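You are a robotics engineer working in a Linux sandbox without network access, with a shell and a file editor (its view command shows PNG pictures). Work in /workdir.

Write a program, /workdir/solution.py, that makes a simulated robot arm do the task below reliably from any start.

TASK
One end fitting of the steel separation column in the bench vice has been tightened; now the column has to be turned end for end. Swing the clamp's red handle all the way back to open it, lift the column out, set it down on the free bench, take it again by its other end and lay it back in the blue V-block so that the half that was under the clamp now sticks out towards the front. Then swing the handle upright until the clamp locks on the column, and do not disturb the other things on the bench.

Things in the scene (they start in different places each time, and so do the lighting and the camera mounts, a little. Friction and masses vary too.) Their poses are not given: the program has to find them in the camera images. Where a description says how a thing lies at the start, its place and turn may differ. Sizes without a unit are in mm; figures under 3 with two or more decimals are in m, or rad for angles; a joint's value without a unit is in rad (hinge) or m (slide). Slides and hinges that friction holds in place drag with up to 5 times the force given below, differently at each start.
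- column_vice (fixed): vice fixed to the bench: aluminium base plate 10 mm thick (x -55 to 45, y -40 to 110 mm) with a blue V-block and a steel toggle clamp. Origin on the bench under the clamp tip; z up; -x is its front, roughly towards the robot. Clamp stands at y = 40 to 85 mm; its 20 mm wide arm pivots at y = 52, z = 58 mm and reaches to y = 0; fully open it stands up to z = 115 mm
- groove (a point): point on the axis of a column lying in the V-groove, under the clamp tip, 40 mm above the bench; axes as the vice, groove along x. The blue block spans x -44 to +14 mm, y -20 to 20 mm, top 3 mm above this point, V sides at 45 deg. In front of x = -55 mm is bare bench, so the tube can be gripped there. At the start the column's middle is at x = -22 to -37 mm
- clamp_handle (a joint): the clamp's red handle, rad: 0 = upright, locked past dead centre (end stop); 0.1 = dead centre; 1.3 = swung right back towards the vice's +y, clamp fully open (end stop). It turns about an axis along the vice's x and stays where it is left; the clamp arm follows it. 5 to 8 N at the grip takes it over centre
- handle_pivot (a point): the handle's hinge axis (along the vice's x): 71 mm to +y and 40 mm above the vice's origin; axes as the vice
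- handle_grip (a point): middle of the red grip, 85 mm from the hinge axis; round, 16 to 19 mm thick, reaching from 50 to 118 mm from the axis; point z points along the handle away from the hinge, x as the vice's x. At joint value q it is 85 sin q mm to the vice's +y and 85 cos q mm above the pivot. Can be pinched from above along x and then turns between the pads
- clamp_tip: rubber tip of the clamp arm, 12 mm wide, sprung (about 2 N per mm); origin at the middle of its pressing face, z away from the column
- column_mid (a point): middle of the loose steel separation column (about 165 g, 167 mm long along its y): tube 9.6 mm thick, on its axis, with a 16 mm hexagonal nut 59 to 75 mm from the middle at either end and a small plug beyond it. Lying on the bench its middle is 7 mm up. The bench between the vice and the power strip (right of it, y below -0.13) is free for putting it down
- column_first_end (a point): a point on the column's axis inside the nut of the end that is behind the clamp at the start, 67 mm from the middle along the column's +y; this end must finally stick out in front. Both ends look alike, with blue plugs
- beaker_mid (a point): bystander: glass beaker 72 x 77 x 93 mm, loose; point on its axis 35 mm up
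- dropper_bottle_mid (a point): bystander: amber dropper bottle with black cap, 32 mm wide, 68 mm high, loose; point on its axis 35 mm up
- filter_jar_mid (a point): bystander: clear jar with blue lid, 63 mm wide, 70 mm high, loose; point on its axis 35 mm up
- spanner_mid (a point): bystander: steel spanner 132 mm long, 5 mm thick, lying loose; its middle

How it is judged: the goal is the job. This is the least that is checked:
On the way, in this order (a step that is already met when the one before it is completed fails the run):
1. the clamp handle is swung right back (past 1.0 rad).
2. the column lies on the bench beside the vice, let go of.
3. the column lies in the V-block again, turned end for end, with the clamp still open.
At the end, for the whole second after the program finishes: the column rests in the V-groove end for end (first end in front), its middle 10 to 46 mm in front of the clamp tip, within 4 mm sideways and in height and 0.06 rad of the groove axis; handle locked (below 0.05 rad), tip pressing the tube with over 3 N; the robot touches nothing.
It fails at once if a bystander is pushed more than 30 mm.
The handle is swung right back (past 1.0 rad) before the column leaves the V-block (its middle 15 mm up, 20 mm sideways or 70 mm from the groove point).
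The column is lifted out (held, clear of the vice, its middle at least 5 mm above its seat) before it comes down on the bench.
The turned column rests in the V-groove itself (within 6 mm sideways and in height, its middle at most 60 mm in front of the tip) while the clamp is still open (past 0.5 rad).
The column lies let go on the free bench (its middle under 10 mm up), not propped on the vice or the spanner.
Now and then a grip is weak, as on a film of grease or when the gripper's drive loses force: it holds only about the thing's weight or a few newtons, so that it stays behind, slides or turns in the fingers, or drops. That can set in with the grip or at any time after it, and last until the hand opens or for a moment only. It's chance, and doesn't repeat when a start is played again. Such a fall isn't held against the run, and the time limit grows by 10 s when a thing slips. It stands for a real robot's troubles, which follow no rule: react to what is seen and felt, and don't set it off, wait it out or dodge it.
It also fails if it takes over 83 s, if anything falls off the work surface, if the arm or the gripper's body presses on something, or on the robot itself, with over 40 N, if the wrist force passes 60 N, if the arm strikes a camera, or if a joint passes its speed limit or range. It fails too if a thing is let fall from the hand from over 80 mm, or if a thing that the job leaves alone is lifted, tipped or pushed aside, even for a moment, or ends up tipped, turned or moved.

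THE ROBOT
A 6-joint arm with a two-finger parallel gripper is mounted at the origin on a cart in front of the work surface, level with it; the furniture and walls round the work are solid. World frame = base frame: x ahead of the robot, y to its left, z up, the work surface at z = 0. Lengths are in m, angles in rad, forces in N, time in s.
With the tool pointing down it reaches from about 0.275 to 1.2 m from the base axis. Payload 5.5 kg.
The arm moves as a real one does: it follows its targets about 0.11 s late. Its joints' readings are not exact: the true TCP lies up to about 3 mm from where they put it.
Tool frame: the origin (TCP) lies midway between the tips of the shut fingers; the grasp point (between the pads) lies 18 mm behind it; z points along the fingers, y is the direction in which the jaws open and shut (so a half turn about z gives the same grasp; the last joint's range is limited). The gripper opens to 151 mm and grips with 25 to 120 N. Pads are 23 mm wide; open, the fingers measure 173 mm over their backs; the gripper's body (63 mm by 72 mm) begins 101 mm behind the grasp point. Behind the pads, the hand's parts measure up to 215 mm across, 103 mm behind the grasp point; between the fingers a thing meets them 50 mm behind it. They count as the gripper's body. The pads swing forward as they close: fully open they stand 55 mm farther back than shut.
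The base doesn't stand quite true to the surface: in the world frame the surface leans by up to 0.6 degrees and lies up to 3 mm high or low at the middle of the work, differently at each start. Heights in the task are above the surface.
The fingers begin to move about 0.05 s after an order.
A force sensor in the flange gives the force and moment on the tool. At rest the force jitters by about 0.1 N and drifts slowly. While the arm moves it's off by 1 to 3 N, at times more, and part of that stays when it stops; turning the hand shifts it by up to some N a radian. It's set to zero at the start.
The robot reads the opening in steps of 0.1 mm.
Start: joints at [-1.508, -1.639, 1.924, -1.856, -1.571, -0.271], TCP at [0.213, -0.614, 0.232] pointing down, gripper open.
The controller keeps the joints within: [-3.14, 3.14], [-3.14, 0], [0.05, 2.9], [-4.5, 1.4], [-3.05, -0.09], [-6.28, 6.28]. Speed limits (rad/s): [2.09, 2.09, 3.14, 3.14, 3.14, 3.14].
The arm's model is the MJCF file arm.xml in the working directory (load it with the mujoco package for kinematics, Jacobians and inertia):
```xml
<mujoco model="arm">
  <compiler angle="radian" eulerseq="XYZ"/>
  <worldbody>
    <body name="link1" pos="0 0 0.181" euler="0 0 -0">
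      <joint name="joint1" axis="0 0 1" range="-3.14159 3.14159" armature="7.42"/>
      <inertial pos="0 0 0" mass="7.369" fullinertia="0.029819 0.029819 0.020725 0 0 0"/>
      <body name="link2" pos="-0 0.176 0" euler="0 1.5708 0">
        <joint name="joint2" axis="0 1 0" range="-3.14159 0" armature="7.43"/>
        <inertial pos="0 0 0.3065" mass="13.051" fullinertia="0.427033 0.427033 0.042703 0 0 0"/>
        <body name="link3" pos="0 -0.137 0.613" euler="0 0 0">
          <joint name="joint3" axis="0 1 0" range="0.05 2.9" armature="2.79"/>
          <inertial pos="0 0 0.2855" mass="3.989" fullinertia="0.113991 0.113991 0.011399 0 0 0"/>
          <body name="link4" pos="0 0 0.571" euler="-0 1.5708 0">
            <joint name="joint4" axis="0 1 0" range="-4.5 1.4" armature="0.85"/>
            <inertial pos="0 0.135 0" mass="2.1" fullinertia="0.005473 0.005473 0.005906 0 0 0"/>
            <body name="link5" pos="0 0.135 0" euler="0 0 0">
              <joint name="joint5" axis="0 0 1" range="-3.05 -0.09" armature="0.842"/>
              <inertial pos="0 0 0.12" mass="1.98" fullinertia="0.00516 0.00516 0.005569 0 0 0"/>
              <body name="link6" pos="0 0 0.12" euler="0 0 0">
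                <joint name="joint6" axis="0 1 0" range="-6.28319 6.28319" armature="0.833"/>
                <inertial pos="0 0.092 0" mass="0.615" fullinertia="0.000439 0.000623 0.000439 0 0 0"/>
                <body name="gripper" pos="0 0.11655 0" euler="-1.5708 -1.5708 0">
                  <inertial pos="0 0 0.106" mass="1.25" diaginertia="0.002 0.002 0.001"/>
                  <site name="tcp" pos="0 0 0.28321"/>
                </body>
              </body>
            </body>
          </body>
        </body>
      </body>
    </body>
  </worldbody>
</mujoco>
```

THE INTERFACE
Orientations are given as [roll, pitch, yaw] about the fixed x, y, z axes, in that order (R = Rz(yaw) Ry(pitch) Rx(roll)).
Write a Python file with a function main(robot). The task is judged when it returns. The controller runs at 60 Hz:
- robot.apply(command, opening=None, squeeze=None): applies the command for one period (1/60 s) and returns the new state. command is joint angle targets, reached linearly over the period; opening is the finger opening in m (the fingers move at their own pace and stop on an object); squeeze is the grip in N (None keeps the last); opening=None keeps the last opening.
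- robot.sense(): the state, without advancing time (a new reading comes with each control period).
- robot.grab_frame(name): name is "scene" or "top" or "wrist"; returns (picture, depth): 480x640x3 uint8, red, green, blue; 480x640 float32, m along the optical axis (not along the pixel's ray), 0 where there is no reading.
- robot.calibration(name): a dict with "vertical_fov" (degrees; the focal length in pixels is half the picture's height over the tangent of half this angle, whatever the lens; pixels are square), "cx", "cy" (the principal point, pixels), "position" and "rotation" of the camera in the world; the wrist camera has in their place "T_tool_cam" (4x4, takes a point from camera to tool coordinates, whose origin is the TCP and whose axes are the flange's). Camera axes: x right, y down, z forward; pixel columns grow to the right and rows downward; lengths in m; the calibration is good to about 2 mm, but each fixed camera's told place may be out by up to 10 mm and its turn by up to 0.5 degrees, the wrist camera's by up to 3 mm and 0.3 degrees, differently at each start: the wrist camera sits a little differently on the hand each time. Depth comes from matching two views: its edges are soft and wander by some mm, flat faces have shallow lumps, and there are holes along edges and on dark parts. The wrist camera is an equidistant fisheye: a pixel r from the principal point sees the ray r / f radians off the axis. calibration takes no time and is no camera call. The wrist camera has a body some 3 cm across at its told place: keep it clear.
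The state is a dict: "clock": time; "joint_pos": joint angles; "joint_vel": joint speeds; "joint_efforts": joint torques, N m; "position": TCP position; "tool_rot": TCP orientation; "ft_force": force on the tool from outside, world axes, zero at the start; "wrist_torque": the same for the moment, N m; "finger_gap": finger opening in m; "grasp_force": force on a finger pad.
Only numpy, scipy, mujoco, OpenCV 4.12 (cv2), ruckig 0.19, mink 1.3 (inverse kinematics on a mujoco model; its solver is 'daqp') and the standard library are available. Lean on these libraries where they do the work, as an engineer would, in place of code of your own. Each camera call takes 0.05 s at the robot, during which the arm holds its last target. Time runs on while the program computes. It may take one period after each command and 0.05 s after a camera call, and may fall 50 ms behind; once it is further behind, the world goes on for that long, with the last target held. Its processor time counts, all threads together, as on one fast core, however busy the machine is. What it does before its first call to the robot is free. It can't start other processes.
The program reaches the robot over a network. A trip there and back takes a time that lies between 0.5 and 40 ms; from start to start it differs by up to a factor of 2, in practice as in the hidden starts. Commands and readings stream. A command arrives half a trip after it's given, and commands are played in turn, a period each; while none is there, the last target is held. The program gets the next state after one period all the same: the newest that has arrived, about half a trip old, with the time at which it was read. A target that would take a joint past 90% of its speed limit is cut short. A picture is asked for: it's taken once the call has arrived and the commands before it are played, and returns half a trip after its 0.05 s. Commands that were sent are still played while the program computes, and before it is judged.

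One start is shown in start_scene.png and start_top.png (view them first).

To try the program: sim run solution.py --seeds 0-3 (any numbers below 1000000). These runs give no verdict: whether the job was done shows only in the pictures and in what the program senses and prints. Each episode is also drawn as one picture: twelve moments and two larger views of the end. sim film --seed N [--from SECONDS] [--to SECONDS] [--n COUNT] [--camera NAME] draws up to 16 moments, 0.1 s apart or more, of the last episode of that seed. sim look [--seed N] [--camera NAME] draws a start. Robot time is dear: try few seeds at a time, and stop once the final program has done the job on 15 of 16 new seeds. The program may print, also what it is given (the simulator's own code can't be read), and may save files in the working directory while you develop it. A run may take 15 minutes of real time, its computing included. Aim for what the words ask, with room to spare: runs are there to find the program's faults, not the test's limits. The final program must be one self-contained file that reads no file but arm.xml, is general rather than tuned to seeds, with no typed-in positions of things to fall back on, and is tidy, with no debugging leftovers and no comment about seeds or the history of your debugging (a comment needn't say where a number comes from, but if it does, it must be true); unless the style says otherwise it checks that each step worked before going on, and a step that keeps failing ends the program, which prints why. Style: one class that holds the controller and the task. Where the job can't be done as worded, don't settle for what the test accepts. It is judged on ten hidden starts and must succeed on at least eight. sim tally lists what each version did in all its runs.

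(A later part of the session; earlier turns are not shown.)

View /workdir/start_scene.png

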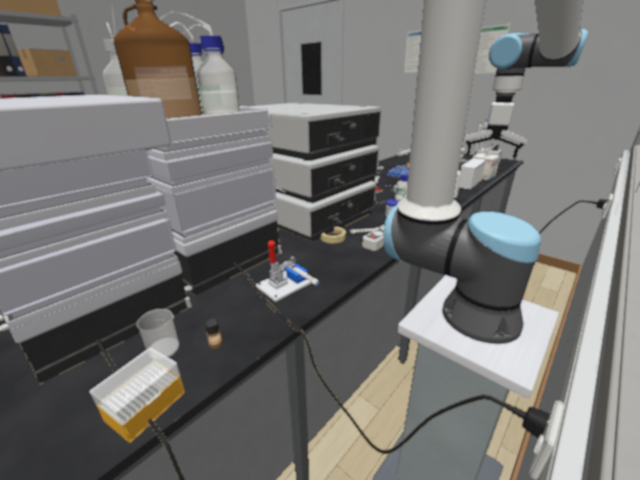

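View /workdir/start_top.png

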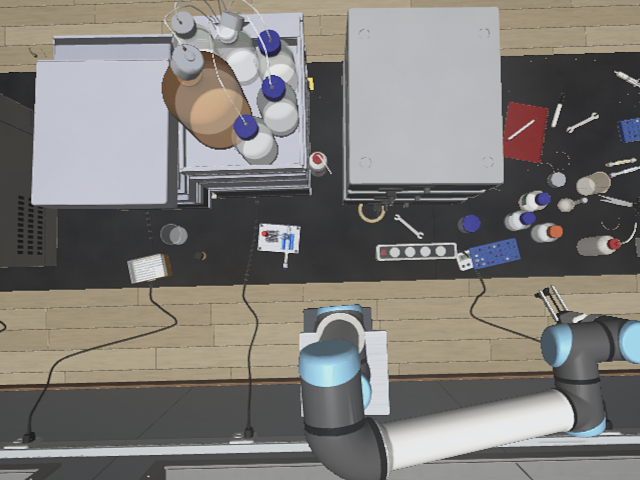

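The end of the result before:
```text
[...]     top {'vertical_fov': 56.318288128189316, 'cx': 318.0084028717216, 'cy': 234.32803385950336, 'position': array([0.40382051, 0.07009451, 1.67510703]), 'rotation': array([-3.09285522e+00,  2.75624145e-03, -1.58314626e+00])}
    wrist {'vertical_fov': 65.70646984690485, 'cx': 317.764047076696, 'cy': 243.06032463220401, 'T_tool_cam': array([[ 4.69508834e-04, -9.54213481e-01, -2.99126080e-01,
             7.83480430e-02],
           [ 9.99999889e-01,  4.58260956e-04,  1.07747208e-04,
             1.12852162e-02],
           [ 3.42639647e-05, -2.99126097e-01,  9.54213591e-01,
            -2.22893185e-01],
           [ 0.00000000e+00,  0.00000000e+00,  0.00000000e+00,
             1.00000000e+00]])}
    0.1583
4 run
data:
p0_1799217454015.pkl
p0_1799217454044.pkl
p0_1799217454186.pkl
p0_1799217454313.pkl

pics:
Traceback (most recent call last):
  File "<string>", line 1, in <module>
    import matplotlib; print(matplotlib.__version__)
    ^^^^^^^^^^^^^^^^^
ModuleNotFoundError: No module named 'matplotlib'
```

```bash
cd /workdir; cat > dev/v0.py <<'E'
import numpy as np, pickle, glob, cv2
from scipy.spatial.transform import Rotation as R
out=[];out2=[]
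for f in sorted(glob.glob('data/p0_*.pkl')):
    d=pickle.load(open(f,'rb'))
    c,im,dep=d['top']
    F=240/np.tan(np.radians(c['vertical_fov'])/2)
    v,u=np.mgrid[:480,:640]
    P=np.stack([(u-c['cx'])/F*dep,(v-c['cy'])/F*dep,dep],-1)@R.from_euler('xyz',c['rotation']).as_matrix().T+c['position']
    z=np.clip((P[...,2]+.02)/.15,0,1)
    h=cv2.applyColorMap((z*255).astype('u1'),cv2.COLORMAP_JET);h[dep==0]=0
    s=np.s_[170:310,150:500]
    out.append(np.hstack([cv2.resize(im[s][...,::-1],None,fx=2.5,fy=2.5,interpolation=cv2.INTER_CUBIC),cv2.resize(h[s],None,fx=2.5,fy=2.5,interpolation=cv2.INTER_NEAREST)]))
    out2.append(d['wrist'][1][...,::-1])
    for (uu,vv) in [(285,238),(265,235),(330,240),(330,270),(250,180),(250,195),(420,170),(420,200),(400,252),(100,190),(372,212)]: print((uu,vv),P[vv,uu].round(3),end='; ')
    print()
cv2.imwrite('data/a.png',np.vstack(out)); cv2.imwrite('data/b.png',out2[0])
E
python dev/v0.py; sim look --seed 0 --camera foo; sim look --seed 0; ls . pics
```

View /workdir/data/a.png

View /workdir/data/b.png

```text
(285, 238) [0.493 0.211 0.05 ]; (265, 235) [0.505 0.286 0.021]; (330, 240) [ 0.488  0.048 -0.003]; (330, 270) [0.377 0.048 0.006]; (250, 180) [0.668 0.306 0.253]; (250, 195) [0.655 0.345 0.005]; (420, 170) [ 0.657 -0.184  0.467]; (420, 200) [ 0.613 -0.247  0.182]; (400, 252) [ 0.443 -0.202  0.053]; (100, 190) [0.592 0.638 0.544]; (372, 212) [ 0.591 -0.108  0.006]; 
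(285, 238) [ 0.458  0.203 -0.004]; (265, 235) [0.43  0.085 1.651]; (330, 240) [ 0.448  0.037 -0.008]; (330, 270) [0.337 0.039 0.001]; (250, 180) [0.65  0.303 0.169]; (250, 195) [ 0.62   0.33  -0.008]; (420, 170) [ 0.625 -0.194  0.459]; (420, 200) [ 0.591 -0.302 -0.016]; (400, 252) [ 0.399 -0.215  0.024]; (100, 190) [0.578 0.624 0.534]; (372, 212) [ 0.547 -0.118  0.015]; 
(285, 238) [0.483 0.202 0.05 ]; (265, 235) [0.498 0.279 0.017]; (330, 240) [0.472 0.037 0.008]; (330, 270) [ 0.36   0.041 -0.002]; (250, 180) [0.666 0.294 0.241]; (250, 195) [0.652 0.334 0.004]; (420, 170) [ 0.637 -0.208  0.465]; (420, 200) [ 0.613 -0.306  0.001]; (400, 252) [ 0.419 -0.217  0.037]; (100, 190) [0.596 0.631 0.548]; (372, 212) [ 0.573 -0.124  0.007]; 
(285, 238) [0.471 0.193 0.059]; (265, 235) [0.485 0.271 0.01 ]; (330, 240) [0.464 0.029 0.   ]; (330, 270) [0.352 0.031 0.007]; (250, 180) [0.656 0.294 0.217]; (250, 195) [0.635 0.325 0.014]; (420, 170) [ 0.634 -0.206  0.467]; (420, 200) [ 0.605 -0.302  0.036]; (400, 252) [ 0.415 -0.224  0.039]; (100, 190) [0.58  0.628 0.538]; (372, 212) [ 0.566 -0.129  0.007]; 
picture: /workdir/pics/look_2.png
.:
arm.xml
data
dev
pics
start_scene.png
start_top.png

pics:
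look_2.png
refused: cameras: scene, top, wrist
```

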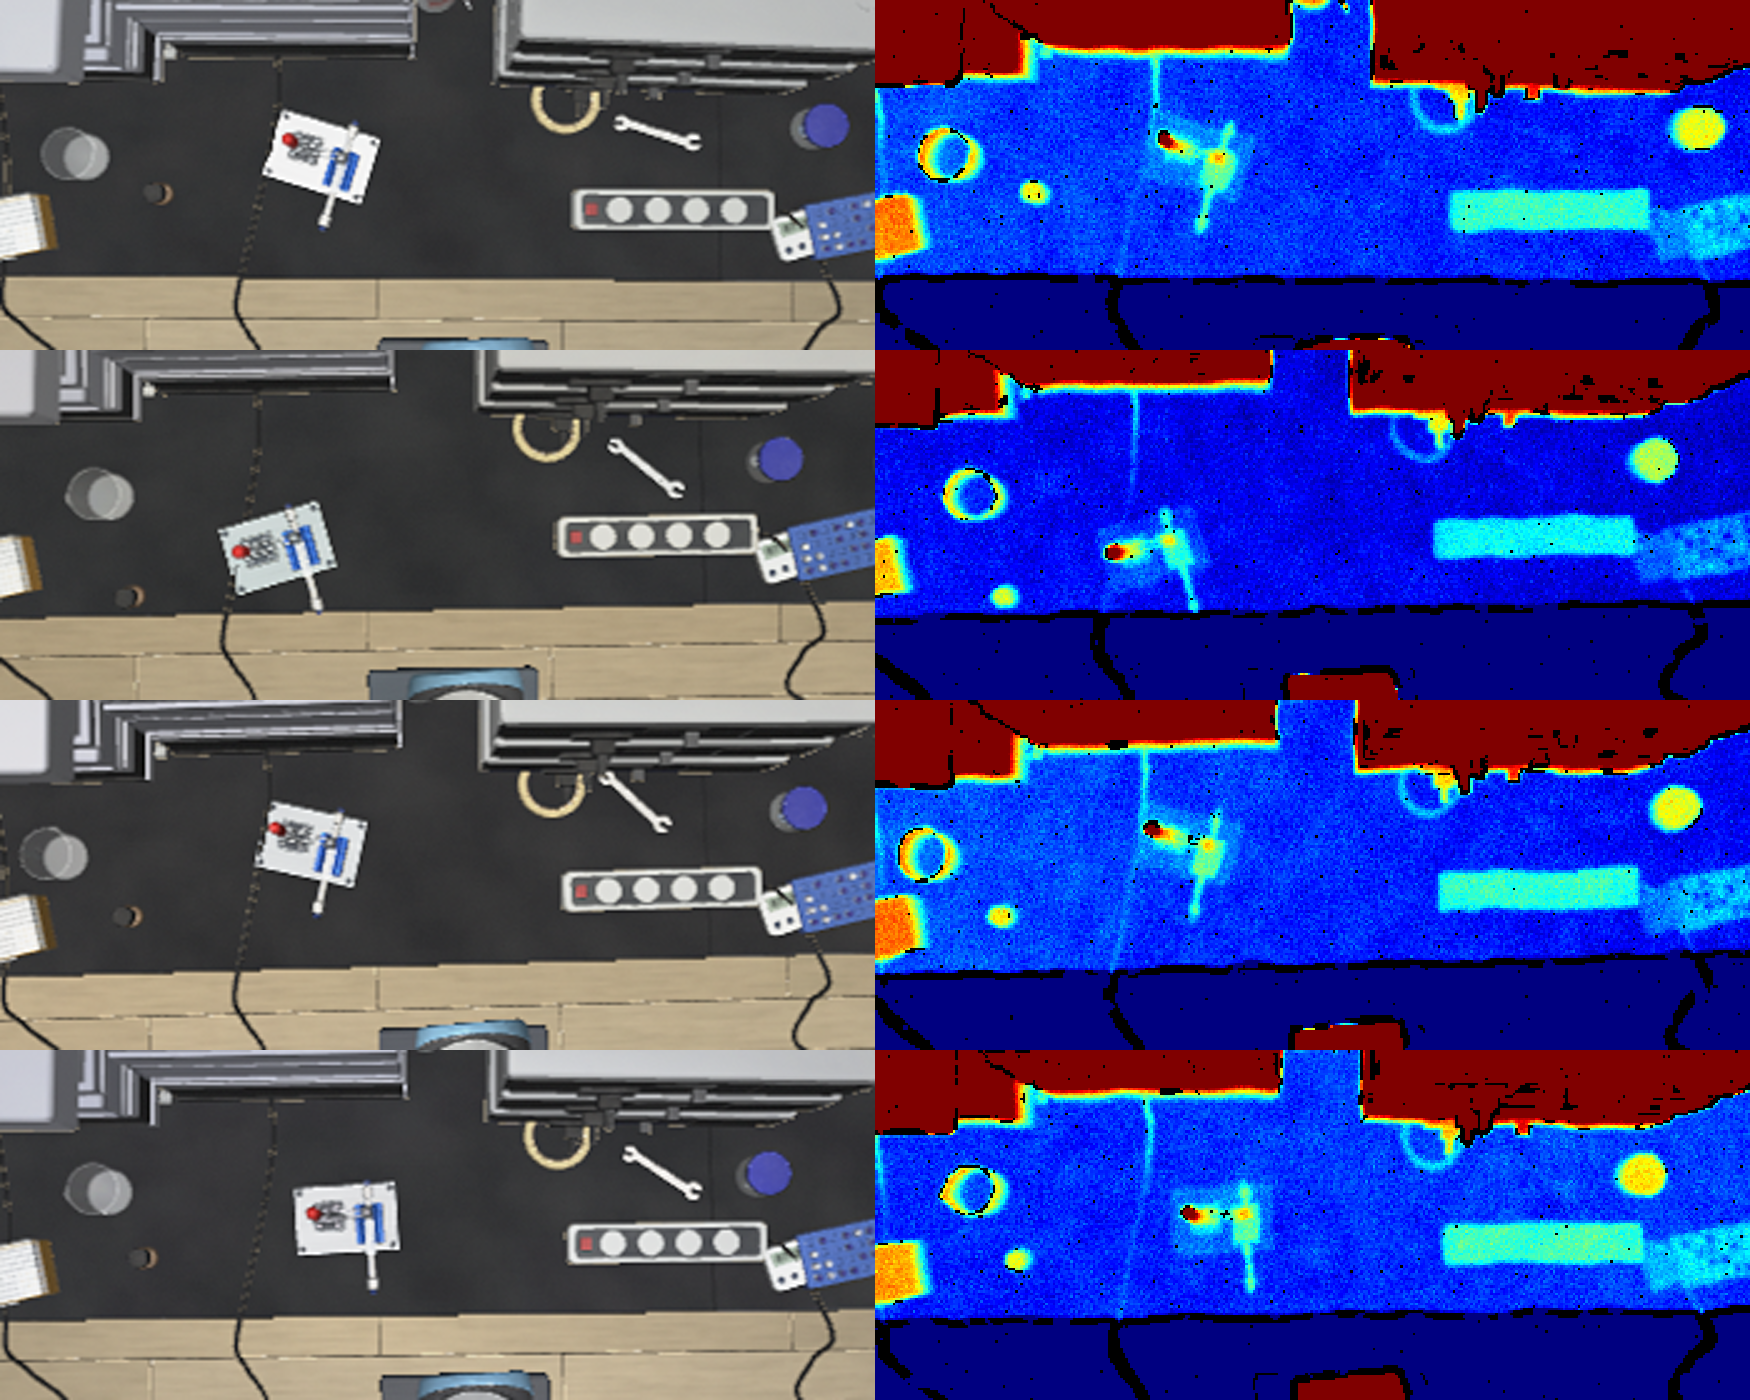

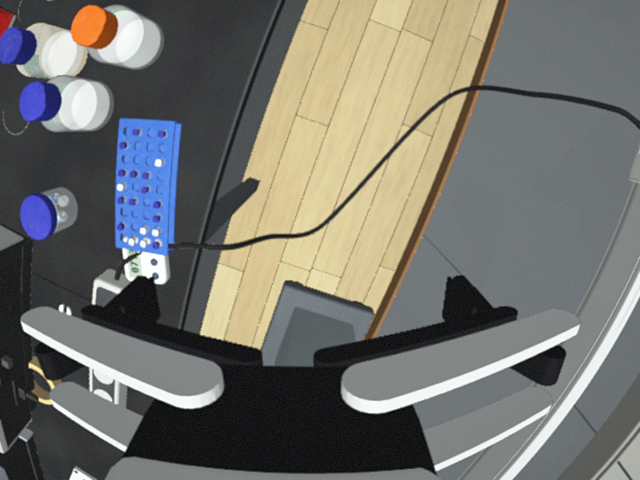

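```bash
cd /workdir; cat > dev/v1.py <<'E'
import numpy as np, pickle, glob, cv2, mujoco
from scipy.spatial.transform import Rotation as R
H=np.full((800,1000),-1.)
for f in sorted(glob.glob('data/p0_*.pkl'))[:1]:
  d=pickle.load(open(f,'rb'))
  for n in ['top','scene']:
    c,im,dep=d[n]
    F=240/np.tan(np.radians(c['vertical_fov'])/2)
    v,u=np.mgrid[:480,:640]
    P=np.stack([(u-c['cx'])/F*dep,(v-c['cy'])/F*dep,dep],-1)@R.from_euler('xyz',c['rotation']).as_matrix().T+c['position']
    P=P[dep>0]
    i=((1.0-P[:,0])*500).astype(int); j=((1.0-P[:,1])*500).astype(int)
    ok=(i>=0)&(i<800)&(j>=0)&(j<1000)
    np.maximum.at(H,(i[ok],j[ok]),P[ok,2])
    if n=='top':
      for z0 in np.arange(0,1.2,.1):
        m=(P[:,2]>z0)&(P[:,2]<z0+.1)&(P[:,1]>0.3)&(P[:,1]<.8)&(P[:,0]<0)
        if m.any(): print('wall',z0,np.percentile(P[m,0],[50,99]))
    for y0 in np.arange(-.4,.6,.05):
        m=(P[:,2]>.12)&(P[:,1]>y0)&(P[:,1]<y0+.05)&(P[:,0]>.4)
        if m.any(): print(n,round(y0,2),np.percentile(P[m,0],[0.2,3]).round(3),P[m,2].max().round(2))
H=cv2.dilate(H,np.ones((2,2)))
h=cv2.applyColorMap((np.clip((H+.05)/.7,0,1)*255).astype('u1'),cv2.COLORMAP_JET);h[H==-1]=0
for k in range(0,1000,50):
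    cv2.line(h,(k,0),(k,800),(90,90,90));cv2.line(h,(0,k),(1000,k),(90,90,90))
    cv2.putText(h,'%.1f'%(1-k/500),(k,12),0,.4,(255,255,255));cv2.putText(h,'%.1f'%(1-k/500),(0,k),0,.4,(255,255,255))
cv2.imwrite('data/a.png',h)
d=pickle.load(open(sorted(glob.glob('data/p0_*.pkl'))[0],'rb'))
dep=d['wrist'][2];h=cv2.applyColorMap((np.clip((dep)/.6,0,1)*255).astype('u1'),cv2.COLORMAP_JET);h[dep==0]=0;cv2.imwrite('data/b.png',h)
E
python dev/v1.py
```

View /workdir/data/a.png

View /workdir/data/b.png

```text
wall 0.0 [-0.18397231 -0.08173868]
wall 0.1 [-0.19013022 -0.15135659]
wall 0.2 [-0.2066173  -0.19280938]
wall 0.30000000000000004 [-0.20604661 -0.19187355]
top -0.4 [0.601 0.604] 0.47
top -0.35 [0.604 0.607] 0.47
top -0.3 [0.605 0.611] 0.47
top -0.25 [0.596 0.611] 0.47
top -0.2 [0.593 0.612] 0.47
top -0.15 [0.575 0.606] 0.47
top -0.1 [0.614 0.616] 0.47
top -0.05 [0.617 0.619] 0.47
top -0.0 [0.739 0.74 ] 0.18
top 0.05 [0.705 0.732] 0.49
top 0.1 [0.661 0.663] 0.68
top 0.15 [0.661 0.662] 0.7
top 0.2 [0.66  0.662] 0.7
top 0.25 [0.528 0.663] 0.8
top 0.3 [0.659 0.663] 0.82
top 0.35 [0.658 0.661] 0.78
top 0.4 [0.643 0.663] 0.68
top 0.45 [0.57  0.577] 0.57
top 0.5 [0.57  0.577] 0.55
top 0.55 [0.573 0.579] 0.55
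scene -0.4 [0.589 0.591] 1.21
scene -0.35 [0.59  0.591] 1.21
scene -0.3 [0.582 0.596] 1.2
scene -0.25 [0.58  0.594] 1.17
scene -0.2 [0.564 0.587] 1.1
scene -0.15 [0.559 0.583] 1.13
scene -0.1 [0.601 0.603] 1.12
scene -0.05 [0.602 0.606] 1.11
scene -0.0 [0.732 1.973] 1.11
scene 0.05 [0.649 0.652] 1.1
scene 0.1 [0.646 0.648] 1.05
scene 0.15 [0.645 0.647] 0.81
scene 0.2 [0.645 0.648] 0.77
scene 0.25 [0.511 0.647] 0.78
scene 0.3 [0.645 0.648] 0.74
scene 0.35 [0.646 0.648] 0.73
scene 0.4 [0.559 0.646] 0.67
scene 0.45 [0.556 0.557] 0.54
scene 0.5 [0.557 0.559] 0.54
scene 0.55 [0.558 0.56 ] 0.54
```

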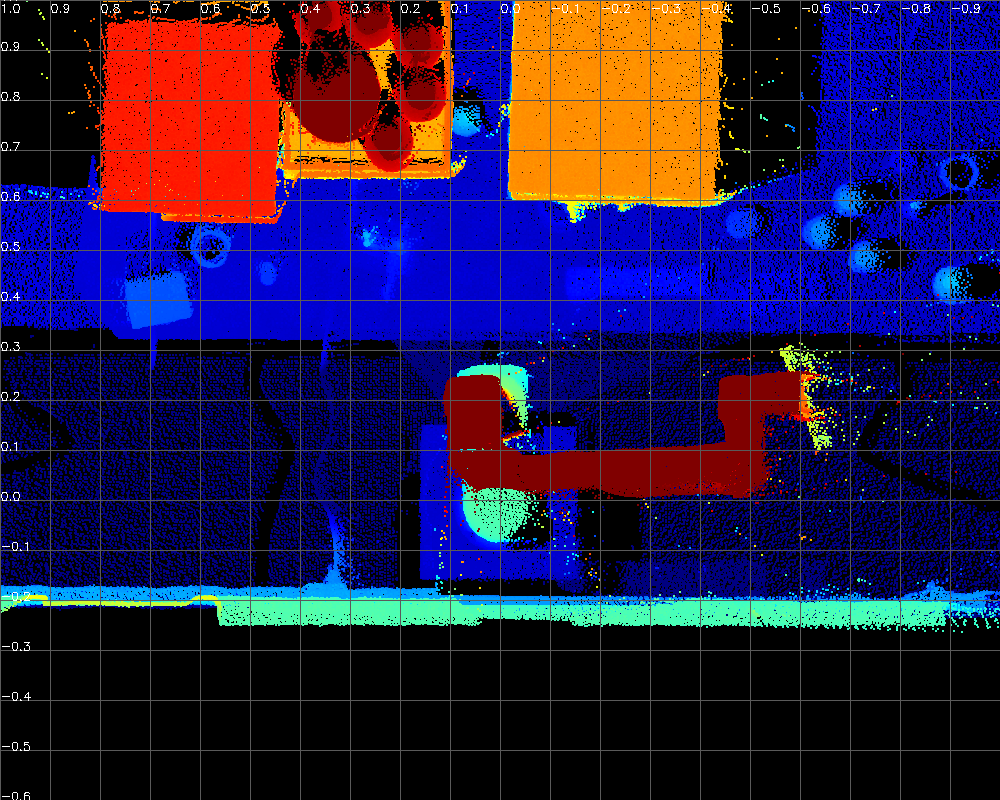

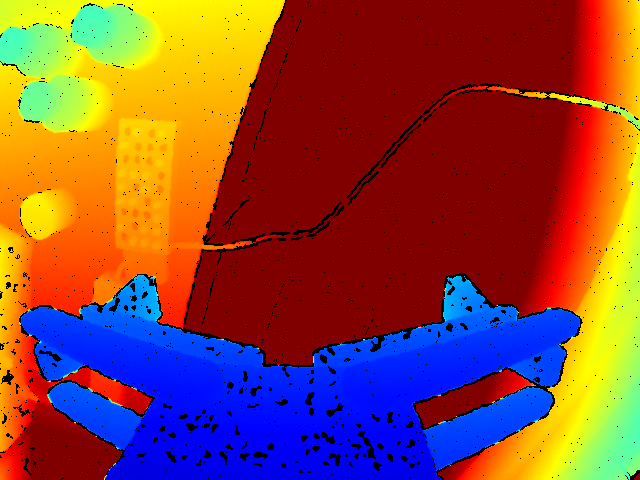

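```bash
cd /workdir; cat > dev/k.py <<'E'
import numpy as np, mujoco
from scipy.spatial.transform import Rotation as R
m=mujoco.MjModel.from_xml_path('arm.xml');d=mujoco.MjData(m)
def ik(p,yaw,q):
    Rt=R.from_euler('xyz',[np.pi,0,yaw]).as_matrix();q=q.copy()
    for i in range(200):
        d.qpos[:]=q;mujoco.mj_kinematics(m,d);mujoco.mj_comPos(m,d)
        e=np.r_[p-d.site_xpos[0],R.from_matrix(Rt@d.site_xmat[0].reshape(3,3).T).as_rotvec()]
        J=np.zeros((6,6));mujoco.mj_jacSite(m,d,J[:3],J[3:],0);q+=.2*np.linalg.solve(J,e)
    return q
q=np.array([-1.508, -1.639, 1.924, -1.856, -1.571, -0.271])
for p,y in [((.3,-.37,.23),-1),((.38,-.15,.23),-.5),((.4,0,.23),0),((.36,.2,.2),0),((.36,.2,.04),0),((.45,0,.0),0),((.45,0,.1),1.57),((.45,0,.1),-1.57),((.5,.3,.12),-1.57),((.45,.38,.05),-1.57)]:
    q=ik(np.array(p),y,q);e=d.xpos[2]+d.xmat[2].reshape(3,3)@[0,0,.613]
    print(p,y,q.round(2),'elbow',e.round(2),d.xpos[3].round(2),'w',d.xpos[4].round(2),d.xpos[5].round(2))
E
python dev/k.py
```

```text
(0.3, -0.37, 0.23) -1 [-1.26 -1.96  2.17 -1.78 -1.57 -0.26] elbow [0.1  0.28 0.75] [-0.03  0.24  0.75] w [ 0.14 -0.3   0.63] [ 0.26 -0.26  0.63]
(0.38, -0.15, 0.23) -0.5 [-0.82 -2.11  2.25 -1.7  -1.57 -0.32] elbow [-0.09  0.35  0.71] [-0.19  0.26  0.71] w [ 0.2  -0.16  0.63] [ 0.3  -0.06  0.63]
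(0.4, 0, 0.23) 0 [-0.45 -2.13  2.26 -1.69 -1.57 -0.45] elbow [-0.22  0.3   0.7 ] [-0.28  0.18  0.7 ] w [ 0.23 -0.07  0.63] [0.29 0.05 0.63]
(0.36, 0.2, 0.2) 0 [ 0.07 -2.09  2.29 -1.77 -1.57  0.07] elbow [-0.32  0.15  0.71] [-0.31  0.02  0.71] w [0.25 0.06 0.6 ] [0.24 0.19 0.6 ]
(0.36, 0.2, 0.04) 0 [ 0.07 -1.95  2.52 -2.15 -1.57  0.07] elbow [-0.24  0.16  0.75] [-0.23  0.02  0.75] w [0.25 0.06 0.44] [0.24 0.19 0.44]
(0.45, 0, 0.0) 0 [-0.4  -1.79  2.51 -2.3  -1.57 -0.4 ] elbow [-0.05  0.21  0.78] [-0.11  0.09  0.78] w [ 0.29 -0.08  0.4 ] [0.34 0.05 0.4 ]
(0.45, 0, 0.1) 1.57 [-0.4  -1.93  2.39 -2.03 -1.57 -1.97] elbow [-0.13  0.25  0.75] [-0.18  0.12  0.75] w [ 0.29 -0.08  0.5 ] [0.34 0.05 0.5 ]
(0.45, 0, 0.1) -1.57 [-0.4  -1.93  2.39 -2.03 -1.57  1.17] elbow [-0.13  0.25  0.75] [-0.18  0.12  0.75] w [ 0.29 -0.08  0.5 ] [0.34 0.05 0.5 ]
(0.5, 0.3, 0.12) -1.57 [ 0.24 -1.68  2.17 -2.06 -1.57  1.81] elbow [-0.11  0.16  0.79] [-0.07  0.02  0.79] w [0.42 0.14 0.52] [0.38 0.27 0.52]
(0.45, 0.38, 0.05) -1.57 [ 0.4  -1.59  2.24 -2.22 -1.57  1.97] elbow [-0.08  0.16  0.79] [-0.03  0.03  0.79] w [0.39 0.21 0.45] [0.34 0.33 0.45]
```

```bash
cd /workdir; cat > dev/v2.py <<'E'
import numpy as np, pickle, glob, cv2
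from scipy.spatial.transform import Rotation as R
for f in sorted(glob.glob('data/p0_*.pkl'))[:2]:
  d=pickle.load(open(f,'rb'))
  for n in ['top','scene']:
    c,im,dep=d[n]
    F=240/np.tan(np.radians(c['vertical_fov'])/2)
    v,u=np.mgrid[:480,:640]
    P=np.stack([(u-c['cx'])/F*dep,(v-c['cy'])/F*dep,dep],-1)@R.from_euler('xyz',c['rotation']).as_matrix().T+c['position']
    if n=='scene':
        for vv in range(0,480,40): print(vv,[ (P[vv,uu].round(2).tolist() if dep[vv,uu]>0 else None) for uu in (600,620,637)])
    else:
        for vv in range(430,480,6): print(vv,P[vv,150].round(2))
E
python dev/v2.py; sim film --seed 0 --n 2
```

View /workdir/pics/look_2.png

```text
430 [-0.21  0.71 -0.01]
436 [-0.18  0.66  0.12]
442 [-0.18  0.65  0.15]
448 [-0.2   0.64  0.16]
454 [-0.21  0.63  0.19]
460 [-0.19  0.6   0.26]
466 [-0.19  0.59  0.31]
472 [-0.19  0.58  0.34]
478 [-0.2   0.57  0.35]
0 [[0.08, -2.12, 0.94], [-0.01, -2.13, 0.92], [-0.09, -2.11, 0.91]]
40 [[0.02, -2.1, 0.73], [-0.07, -2.12, 0.72], [-0.15, -2.11, 0.71]]
80 [[-0.04, -2.11, 0.51], [-0.13, -2.1, 0.51], [-0.21, -2.1, 0.5]]
120 [[-0.1, -2.11, 0.28], [-0.2, -2.1, 0.28], [-0.24, -1.42, 0.35]]
160 [[-0.17, -2.1, 0.03], [-0.22, -1.05, 0.23], None]
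200 [[-0.19, -0.82, 0.12], [-0.21, -0.36, 0.25], [-0.24, -0.34, 0.26]]
240 [[-0.2, -0.32, 0.15], [-0.21, -0.05, 0.25], [-0.23, -0.04, 0.26]]
280 [[-0.21, -0.08, 0.15], [-0.21, 0.14, 0.26], [-0.23, 0.13, 0.26]]
320 [[-0.22, 0.08, 0.15], [-0.21, 0.25, 0.26], [-0.23, 0.25, 0.27]]
360 [[-0.22, 0.19, 0.15], [-0.21, 0.34, 0.26], [-0.22, 0.34, 0.27]]
400 [[-0.22, 0.3, 0.16], [-0.21, 0.41, 0.26], [-0.22, 0.4, 0.27]]
440 [None, [-0.21, 0.45, 0.26], [-0.22, 0.45, 0.27]]
430 [-0.19  0.67  0.09]
436 [-0.19  0.65  0.15]
442 [-0.21  0.65  0.15]
448 [-0.22  0.64  0.18]
454 [-0.21  0.61  0.25]
460 [-0.21  0.6   0.27]
466 [-0.21  0.59  0.32]
472 [-0.21  0.58  0.35]
478 [-0.22  0.57  0.37]
0 [[0.04, -0.48, 0.73], [0.15, -2.11, 0.97], [0.07, -2.1, 0.96]]
40 [None, [0.08, -2.11, 0.76], [0.01, -2.11, 0.76]]
80 [[0.11, -2.09, 0.55], [0.01, -2.09, 0.55], [-0.06, -2.12, 0.55]]
120 [[0.04, -2.1, 0.32], [-0.06, -2.11, 0.32], [-0.13, -2.1, 0.33]]
160 [[-0.03, -2.11, 0.07], [-0.13, -2.1, 0.09], [-0.2, -1.88, 0.13]]
200 [[-0.11, -2.11, -0.19], None, None]
240 [[-0.2, -2.1, -0.46], [-0.19, -0.41, 0.14], [-0.2, -0.17, 0.23]]
280 [[-0.21, -0.85, -0.2], [-0.2, -0.14, 0.14], [-0.2, 0.06, 0.23]]
320 [[-0.18, 0.04, 0.13], [-0.2, 0.04, 0.14], [-0.2, 0.21, 0.24]]
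360 [[-0.19, 0.18, 0.14], [-0.21, 0.16, 0.14], [-0.2, 0.31, 0.25]]
400 [[-0.19, 0.28, 0.14], [-0.21, 0.28, 0.15], [-0.2, 0.39, 0.25]]
440 [[-0.2, 0.35, 0.14], [-0.21, 0.37, 0.18], [-0.2, 0.44, 0.25]]
picture: /workdir/pics/part_0_0.png
```

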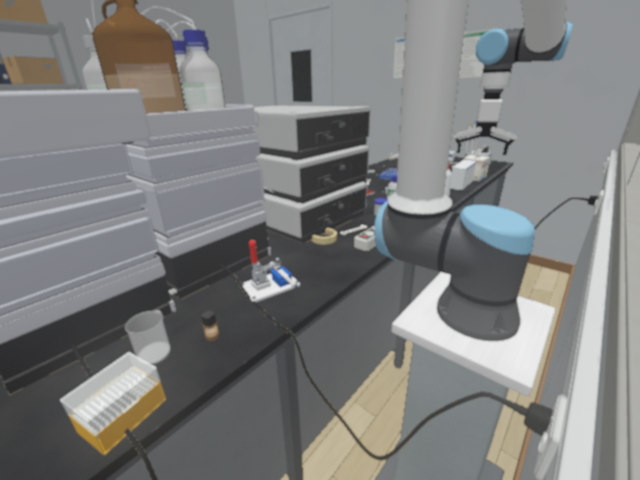

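```bash
cd /workdir; cat > dev/p1.py <<'E'
import numpy as np, pickle, time
def main(robot):
    q0=robot.sense()['joint_pos'].copy()
    def go(a,b,T):
        n=int(T*60)
        for i in range(1,n+1):
            s=i/n; s=s**3*(10-15*s+6*s*s); robot.apply(a+(b-a)*s,opening=0.0)
        for i in range(20): robot.apply(b)
    q1=q0.copy(); q1[4]=-2.9; q1[3]=-1.4;q1[5]=-1.57
    q2=q1.copy(); q2[4]=-0.3; q2[5]=1.57
    out=[]
    a=q0
    for b in (q0,q1,q2):
        go(a,b,2.0); a=b
        out.append((robot.sense(),robot.calibration('wrist'),*robot.grab_frame('wrist')))
    pickle.dump(out,open('/workdir/data/p1.pkl','wb'))
E
sim run dev/p1.py --seeds 0; cat > dev/v3.py <<'E'
import numpy as np, pickle, glob, cv2
from scipy.spatial.transform import Rotation as R
o=pickle.load(open('data/p1.pkl','rb'))
for s,c,im,dep in o:
    F=240/np.tan(np.radians(c['vertical_fov'])/2)
    v,u=np.mgrid[:480,:640]; x=(u-c['cx'])/F;y=(v-c['cy'])/F;r=np.hypot(x,y);k=np.tan(r)/r
    P=np.stack([x*k*dep,y*k*dep,dep],-1); T=c['T_tool_cam']; Pt=P@T[:3,:3].T+T[:3,3]
    P=Pt@R.from_euler('xyz',s['tool_rot']).as_matrix().T+s['position']
    P=P[dep>0]
    for z in np.arange(0,1.3,.1):
        m=(P[:,2]>z)&(P[:,2]<z+.1)&(P[:,0]<-.15)&(abs(P[:,1])<1.2)
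        if m.any(): print(round(z,1),np.percentile(P[m,0],[5,50,98]).round(3),np.percentile(P[m,1],[2,98]).round(2))
    print(s['finger_gap'])
cv2.imwrite('data/a.png',np.hstack([x[2][...,::-1] for x in o]))
E
python dev/v3.py
```

View /workdir/data/a.png

```text
seed 0: ran (8.46 s)
  peaks (forces smoothed over 0.04 s; joint_speed as a share of its limit): {'wrist_N': 1.97, 'joint_speed': 0.9}
seed 0 drawn, picture: /workdir/pics/film_5_0.png
1 run
0.0 [-0.219 -0.213 -0.18 ] [-0.88 -0.23]
0.1 [-0.216 -0.192 -0.182] [-0.73 -0.34]
0.2 [-0.263 -0.205 -0.201] [-0.58 -0.43]
0.0
0.0 [-3.659 -1.608 -0.65 ] [-1.11  1.08]
0.1 [-3.645 -0.59  -0.186] [-1.11  0.98]
0.2 [-3.481 -0.272 -0.204] [-1.11  0.48]
0.3 [-3.653 -0.708 -0.254] [-1.11  1.  ]
0.4 [-3.649 -0.599 -0.168] [-1.16  0.85]
0.5 [-3.65  -0.596 -0.231] [-1.18  0.83]
0.6 [-3.649 -0.619 -0.312] [-1.17  0.87]
0.7 [-3.653 -0.725 -0.374] [-1.1   1.01]
0.8 [-3.663 -3.619 -0.515] [-1.1   1.14]
0.9 [-3.669 -3.637 -3.587] [-0.58  1.16]
1.0 [-3.663 -3.622 -0.275] [-0.49  1.14]
1.1 [-3.663 -3.633 -3.491] [-0.38  1.16]
1.2 [-3.666 -3.636 -2.172] [-1.09  1.18]
0.0
-0.0
```

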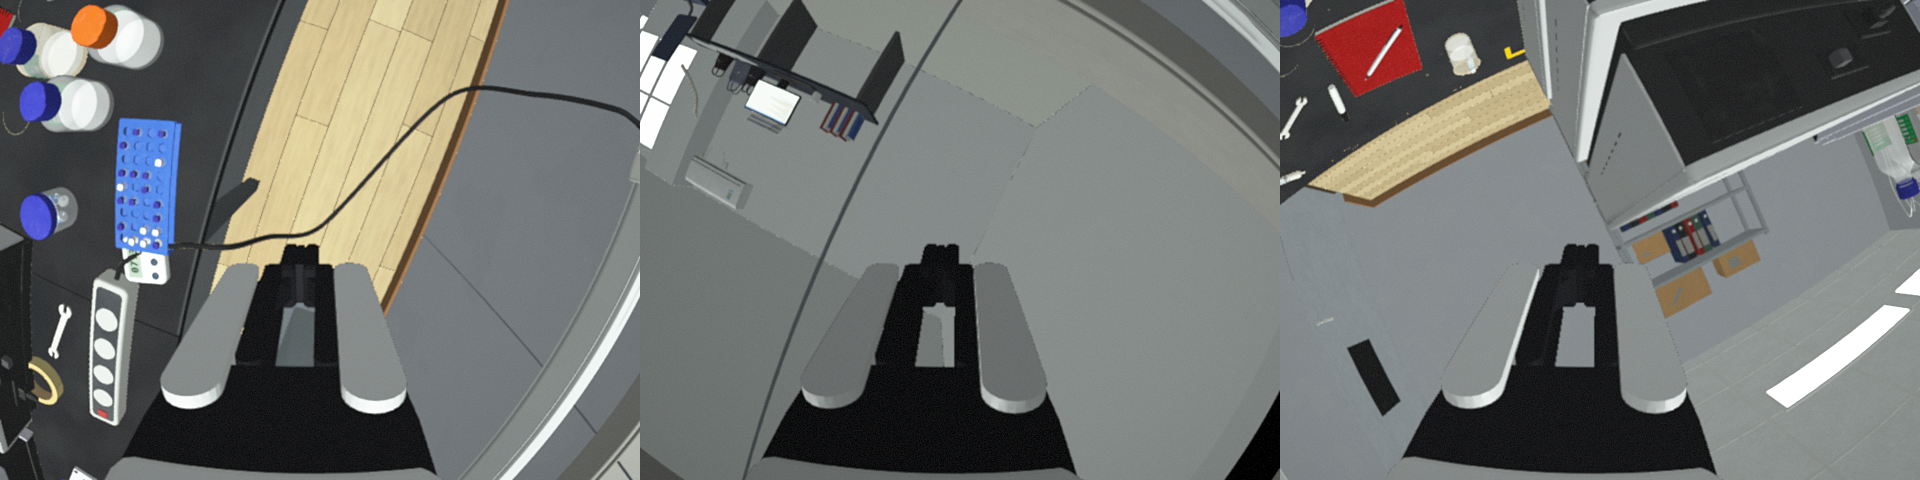

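```bash
cd /workdir; cat >> dev/v3.py <<'E'
s,c,im,dep=o[1]
P=np.stack([x*k*dep,y*k*dep,dep],-1); T=c['T_tool_cam']; Pt=P@T[:3,:3].T+T[:3,3]
P=Pt@R.from_euler('xyz',s['tool_rot']).as_matrix().T+s['position']
print(s['position'])
for vv in range(10,480,60): print(vv,[P[vv,uu].round(2).tolist() for uu in range(20,640,100)])
h=cv2.applyColorMap((np.clip((-P[...,0])/1.,0,1)*255).astype('u1'),cv2.COLORMAP_JET);h[dep==0]=0
cv2.imwrite('data/a.png',np.hstack([im[...,::-1],h]))
E
python dev/v3.py | tail -9
```

View /workdir/data/a.png

View /workdir/pics/film_5_0.png

```text
[-0.17784327 -0.58418291  0.49303652]
10 [[-3.63, 4.17, -0.42], [-3.27, 2.11, -0.66], [-2.81, 0.8, -0.8], [-0.31, -0.49, 0.26], [-0.22, -0.59, 0.26], [-0.21, -0.67, 0.2], [-0.19, -0.77, 0.13]]
70 [[-3.62, 3.48, 0.35], [-3.18, 1.62, -0.03], [-3.64, 0.81, -0.5], [-3.21, -0.18, -0.78], [-2.29, -0.89, -0.77], [-0.22, -0.69, 0.27], [-0.22, -0.81, 0.17]]
130 [[-3.25, 2.63, 0.96], [-3.64, 1.55, 0.51], [-3.6, 0.48, 0.08], [-3.69, -0.42, -0.37], [-2.48, -1.1, -0.44], [0.06, -0.57, 0.47], [-0.2, -0.81, 0.25]]
190 [[-2.88, 1.97, 1.42], [-3.63, 1.24, 1.09], [-3.63, 0.21, 0.62], [-3.62, -0.69, 0.19], [-1.84, -1.11, 0.08], [-0.86, -1.1, 0.13], [-0.28, -0.91, 0.26]]
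250 [[-1.82, 0.9, 1.42], [-2.89, 0.66, 1.43], [-3.6, -0.05, 1.16], [0.06, -0.57, 0.47], [-1.43, -1.1, 0.39], [-0.74, -1.1, 0.31], [-0.42, -1.1, 0.27]]
310 [[-1.29, 0.41, 1.42], [-1.89, 0.12, 1.43], [-0.07, -0.56, 0.51], [-0.08, -0.59, 0.5], [-1.14, -1.1, 0.59], [-0.64, -1.11, 0.44], [-0.37, -1.11, 0.37]]
370 [[-0.96, 0.12, 1.42], [-1.35, -0.16, 1.43], [-0.03, -0.57, 0.52], [-0.04, -0.59, 0.5], [-0.92, -1.1, 0.73], [-0.54, -1.1, 0.55], [-0.32, -1.11, 0.46]]
430 [[-0.71, -0.07, 1.42], [0.06, -0.57, 0.47], [-0.02, -0.58, 0.52], [-0.02, -0.6, 0.51], [-0.01, -0.62, 0.5], [-0.44, -1.1, 0.64], [0.06, -0.57, 0.47]]
```

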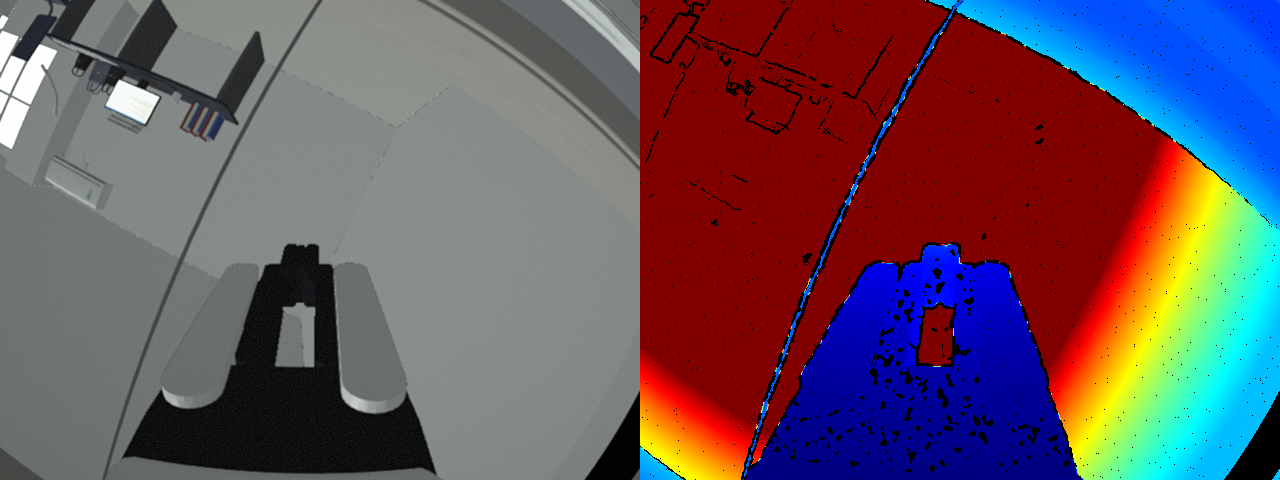

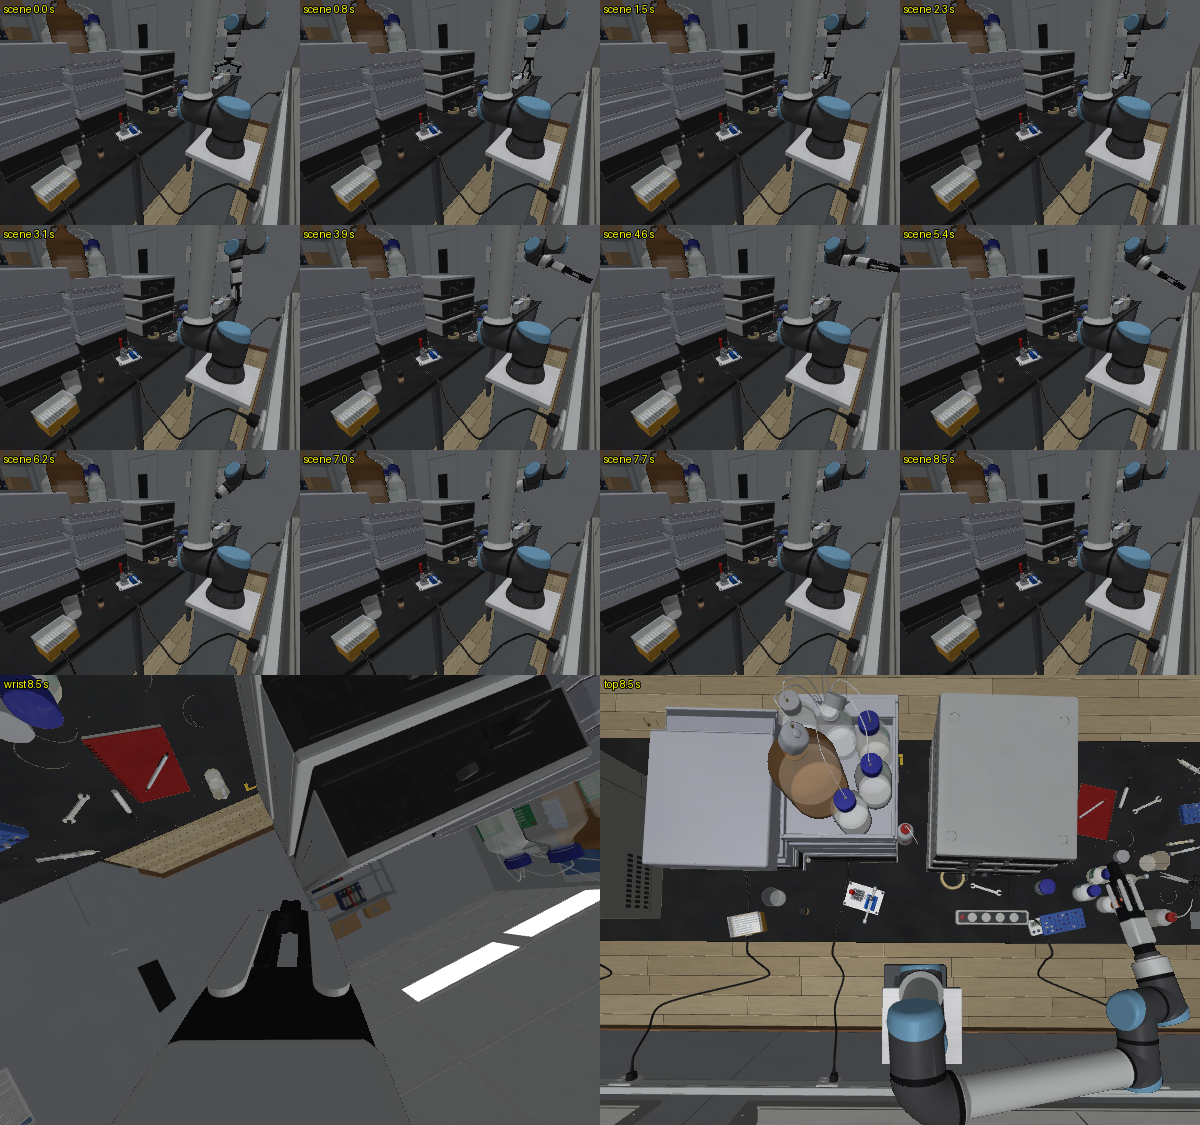

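```bash
cd /workdir; cat > dev/p2.py <<'E'
import numpy as np, mujoco
from scipy.spatial.transform import Rotation as R
m=mujoco.MjModel.from_xml_path('arm.xml');d=mujoco.MjData(m)
def ik(p,Rt,q):
    q=q.copy()
    for i in range(3):
        d.qpos[:]=q;mujoco.mj_kinematics(m,d);mujoco.mj_comPos(m,d)
        e=np.r_[p-d.site_xpos[0],R.from_matrix(Rt@d.site_xmat[0].reshape(3,3).T).as_rotvec()]
        J=np.zeros((6,6));mujoco.mj_jacSite(m,d,J[:3],J[3:],0);q+=np.linalg.solve(J,e)
    return q
def main(robot):
    q0=robot.sense()['joint_pos'].copy()
    def go(a,b,T):
        n=int(T*60)
        for i in range(1,n+1):
            s=i/n; s=s**3*(10-15*s+6*s*s); robot.apply(a+(b-a)*s,opening=0.0)
        for i in range(20): s=robot.apply(b)
        return s
    q=q0.copy(); q[4]=-2.7; q[3]=-1.4;q[5]=-1.57
    s=go(q0,q,2.0); p=s['position'].copy(); Rt=R.from_euler('xyz',s['tool_rot']).as_matrix()
    for i in range(120):
        p[2]+=0.25/60*np.sin(np.pi*i/120)**2; q=ik(p,Rt,q); s=robot.apply(q)
    s=go(q,q,.1); f0=s['ft_force'].copy(); print(p,f0)
    while p[0]>-0.36:
        p[0]-=(0.04 if p[0]>-.2 else 0.012)/60; q=ik(p,Rt,q); s=robot.apply(q)
        if np.linalg.norm(s['ft_force']-f0)>4: print('touch',s['position'],s['ft_force']-f0);break
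    else: print('nothing',s['position'])
    for i in range(30):
        p[0]+=0.02/60; q=ik(p,Rt,q); s=robot.apply(q)
E
sim run dev/p2.py --seeds 0
```

```text
seed 0: ran (12.52 s)
  peaks (forces smoothed over 0.04 s; joint_speed as a share of its limit): {'wrist_N': 15.36, 'joint_speed': 0.38}
  printed:
    [-0.15323736 -0.54943281  0.6755242 ] [-5.85847582 -7.41948347  6.60815877]
    touch [-0.25649446 -0.54943521  0.67550705] [5.91124962 0.61333689 2.85140421]
seed 0 drawn, picture: /workdir/pics/film_6_0.png
1 run
```

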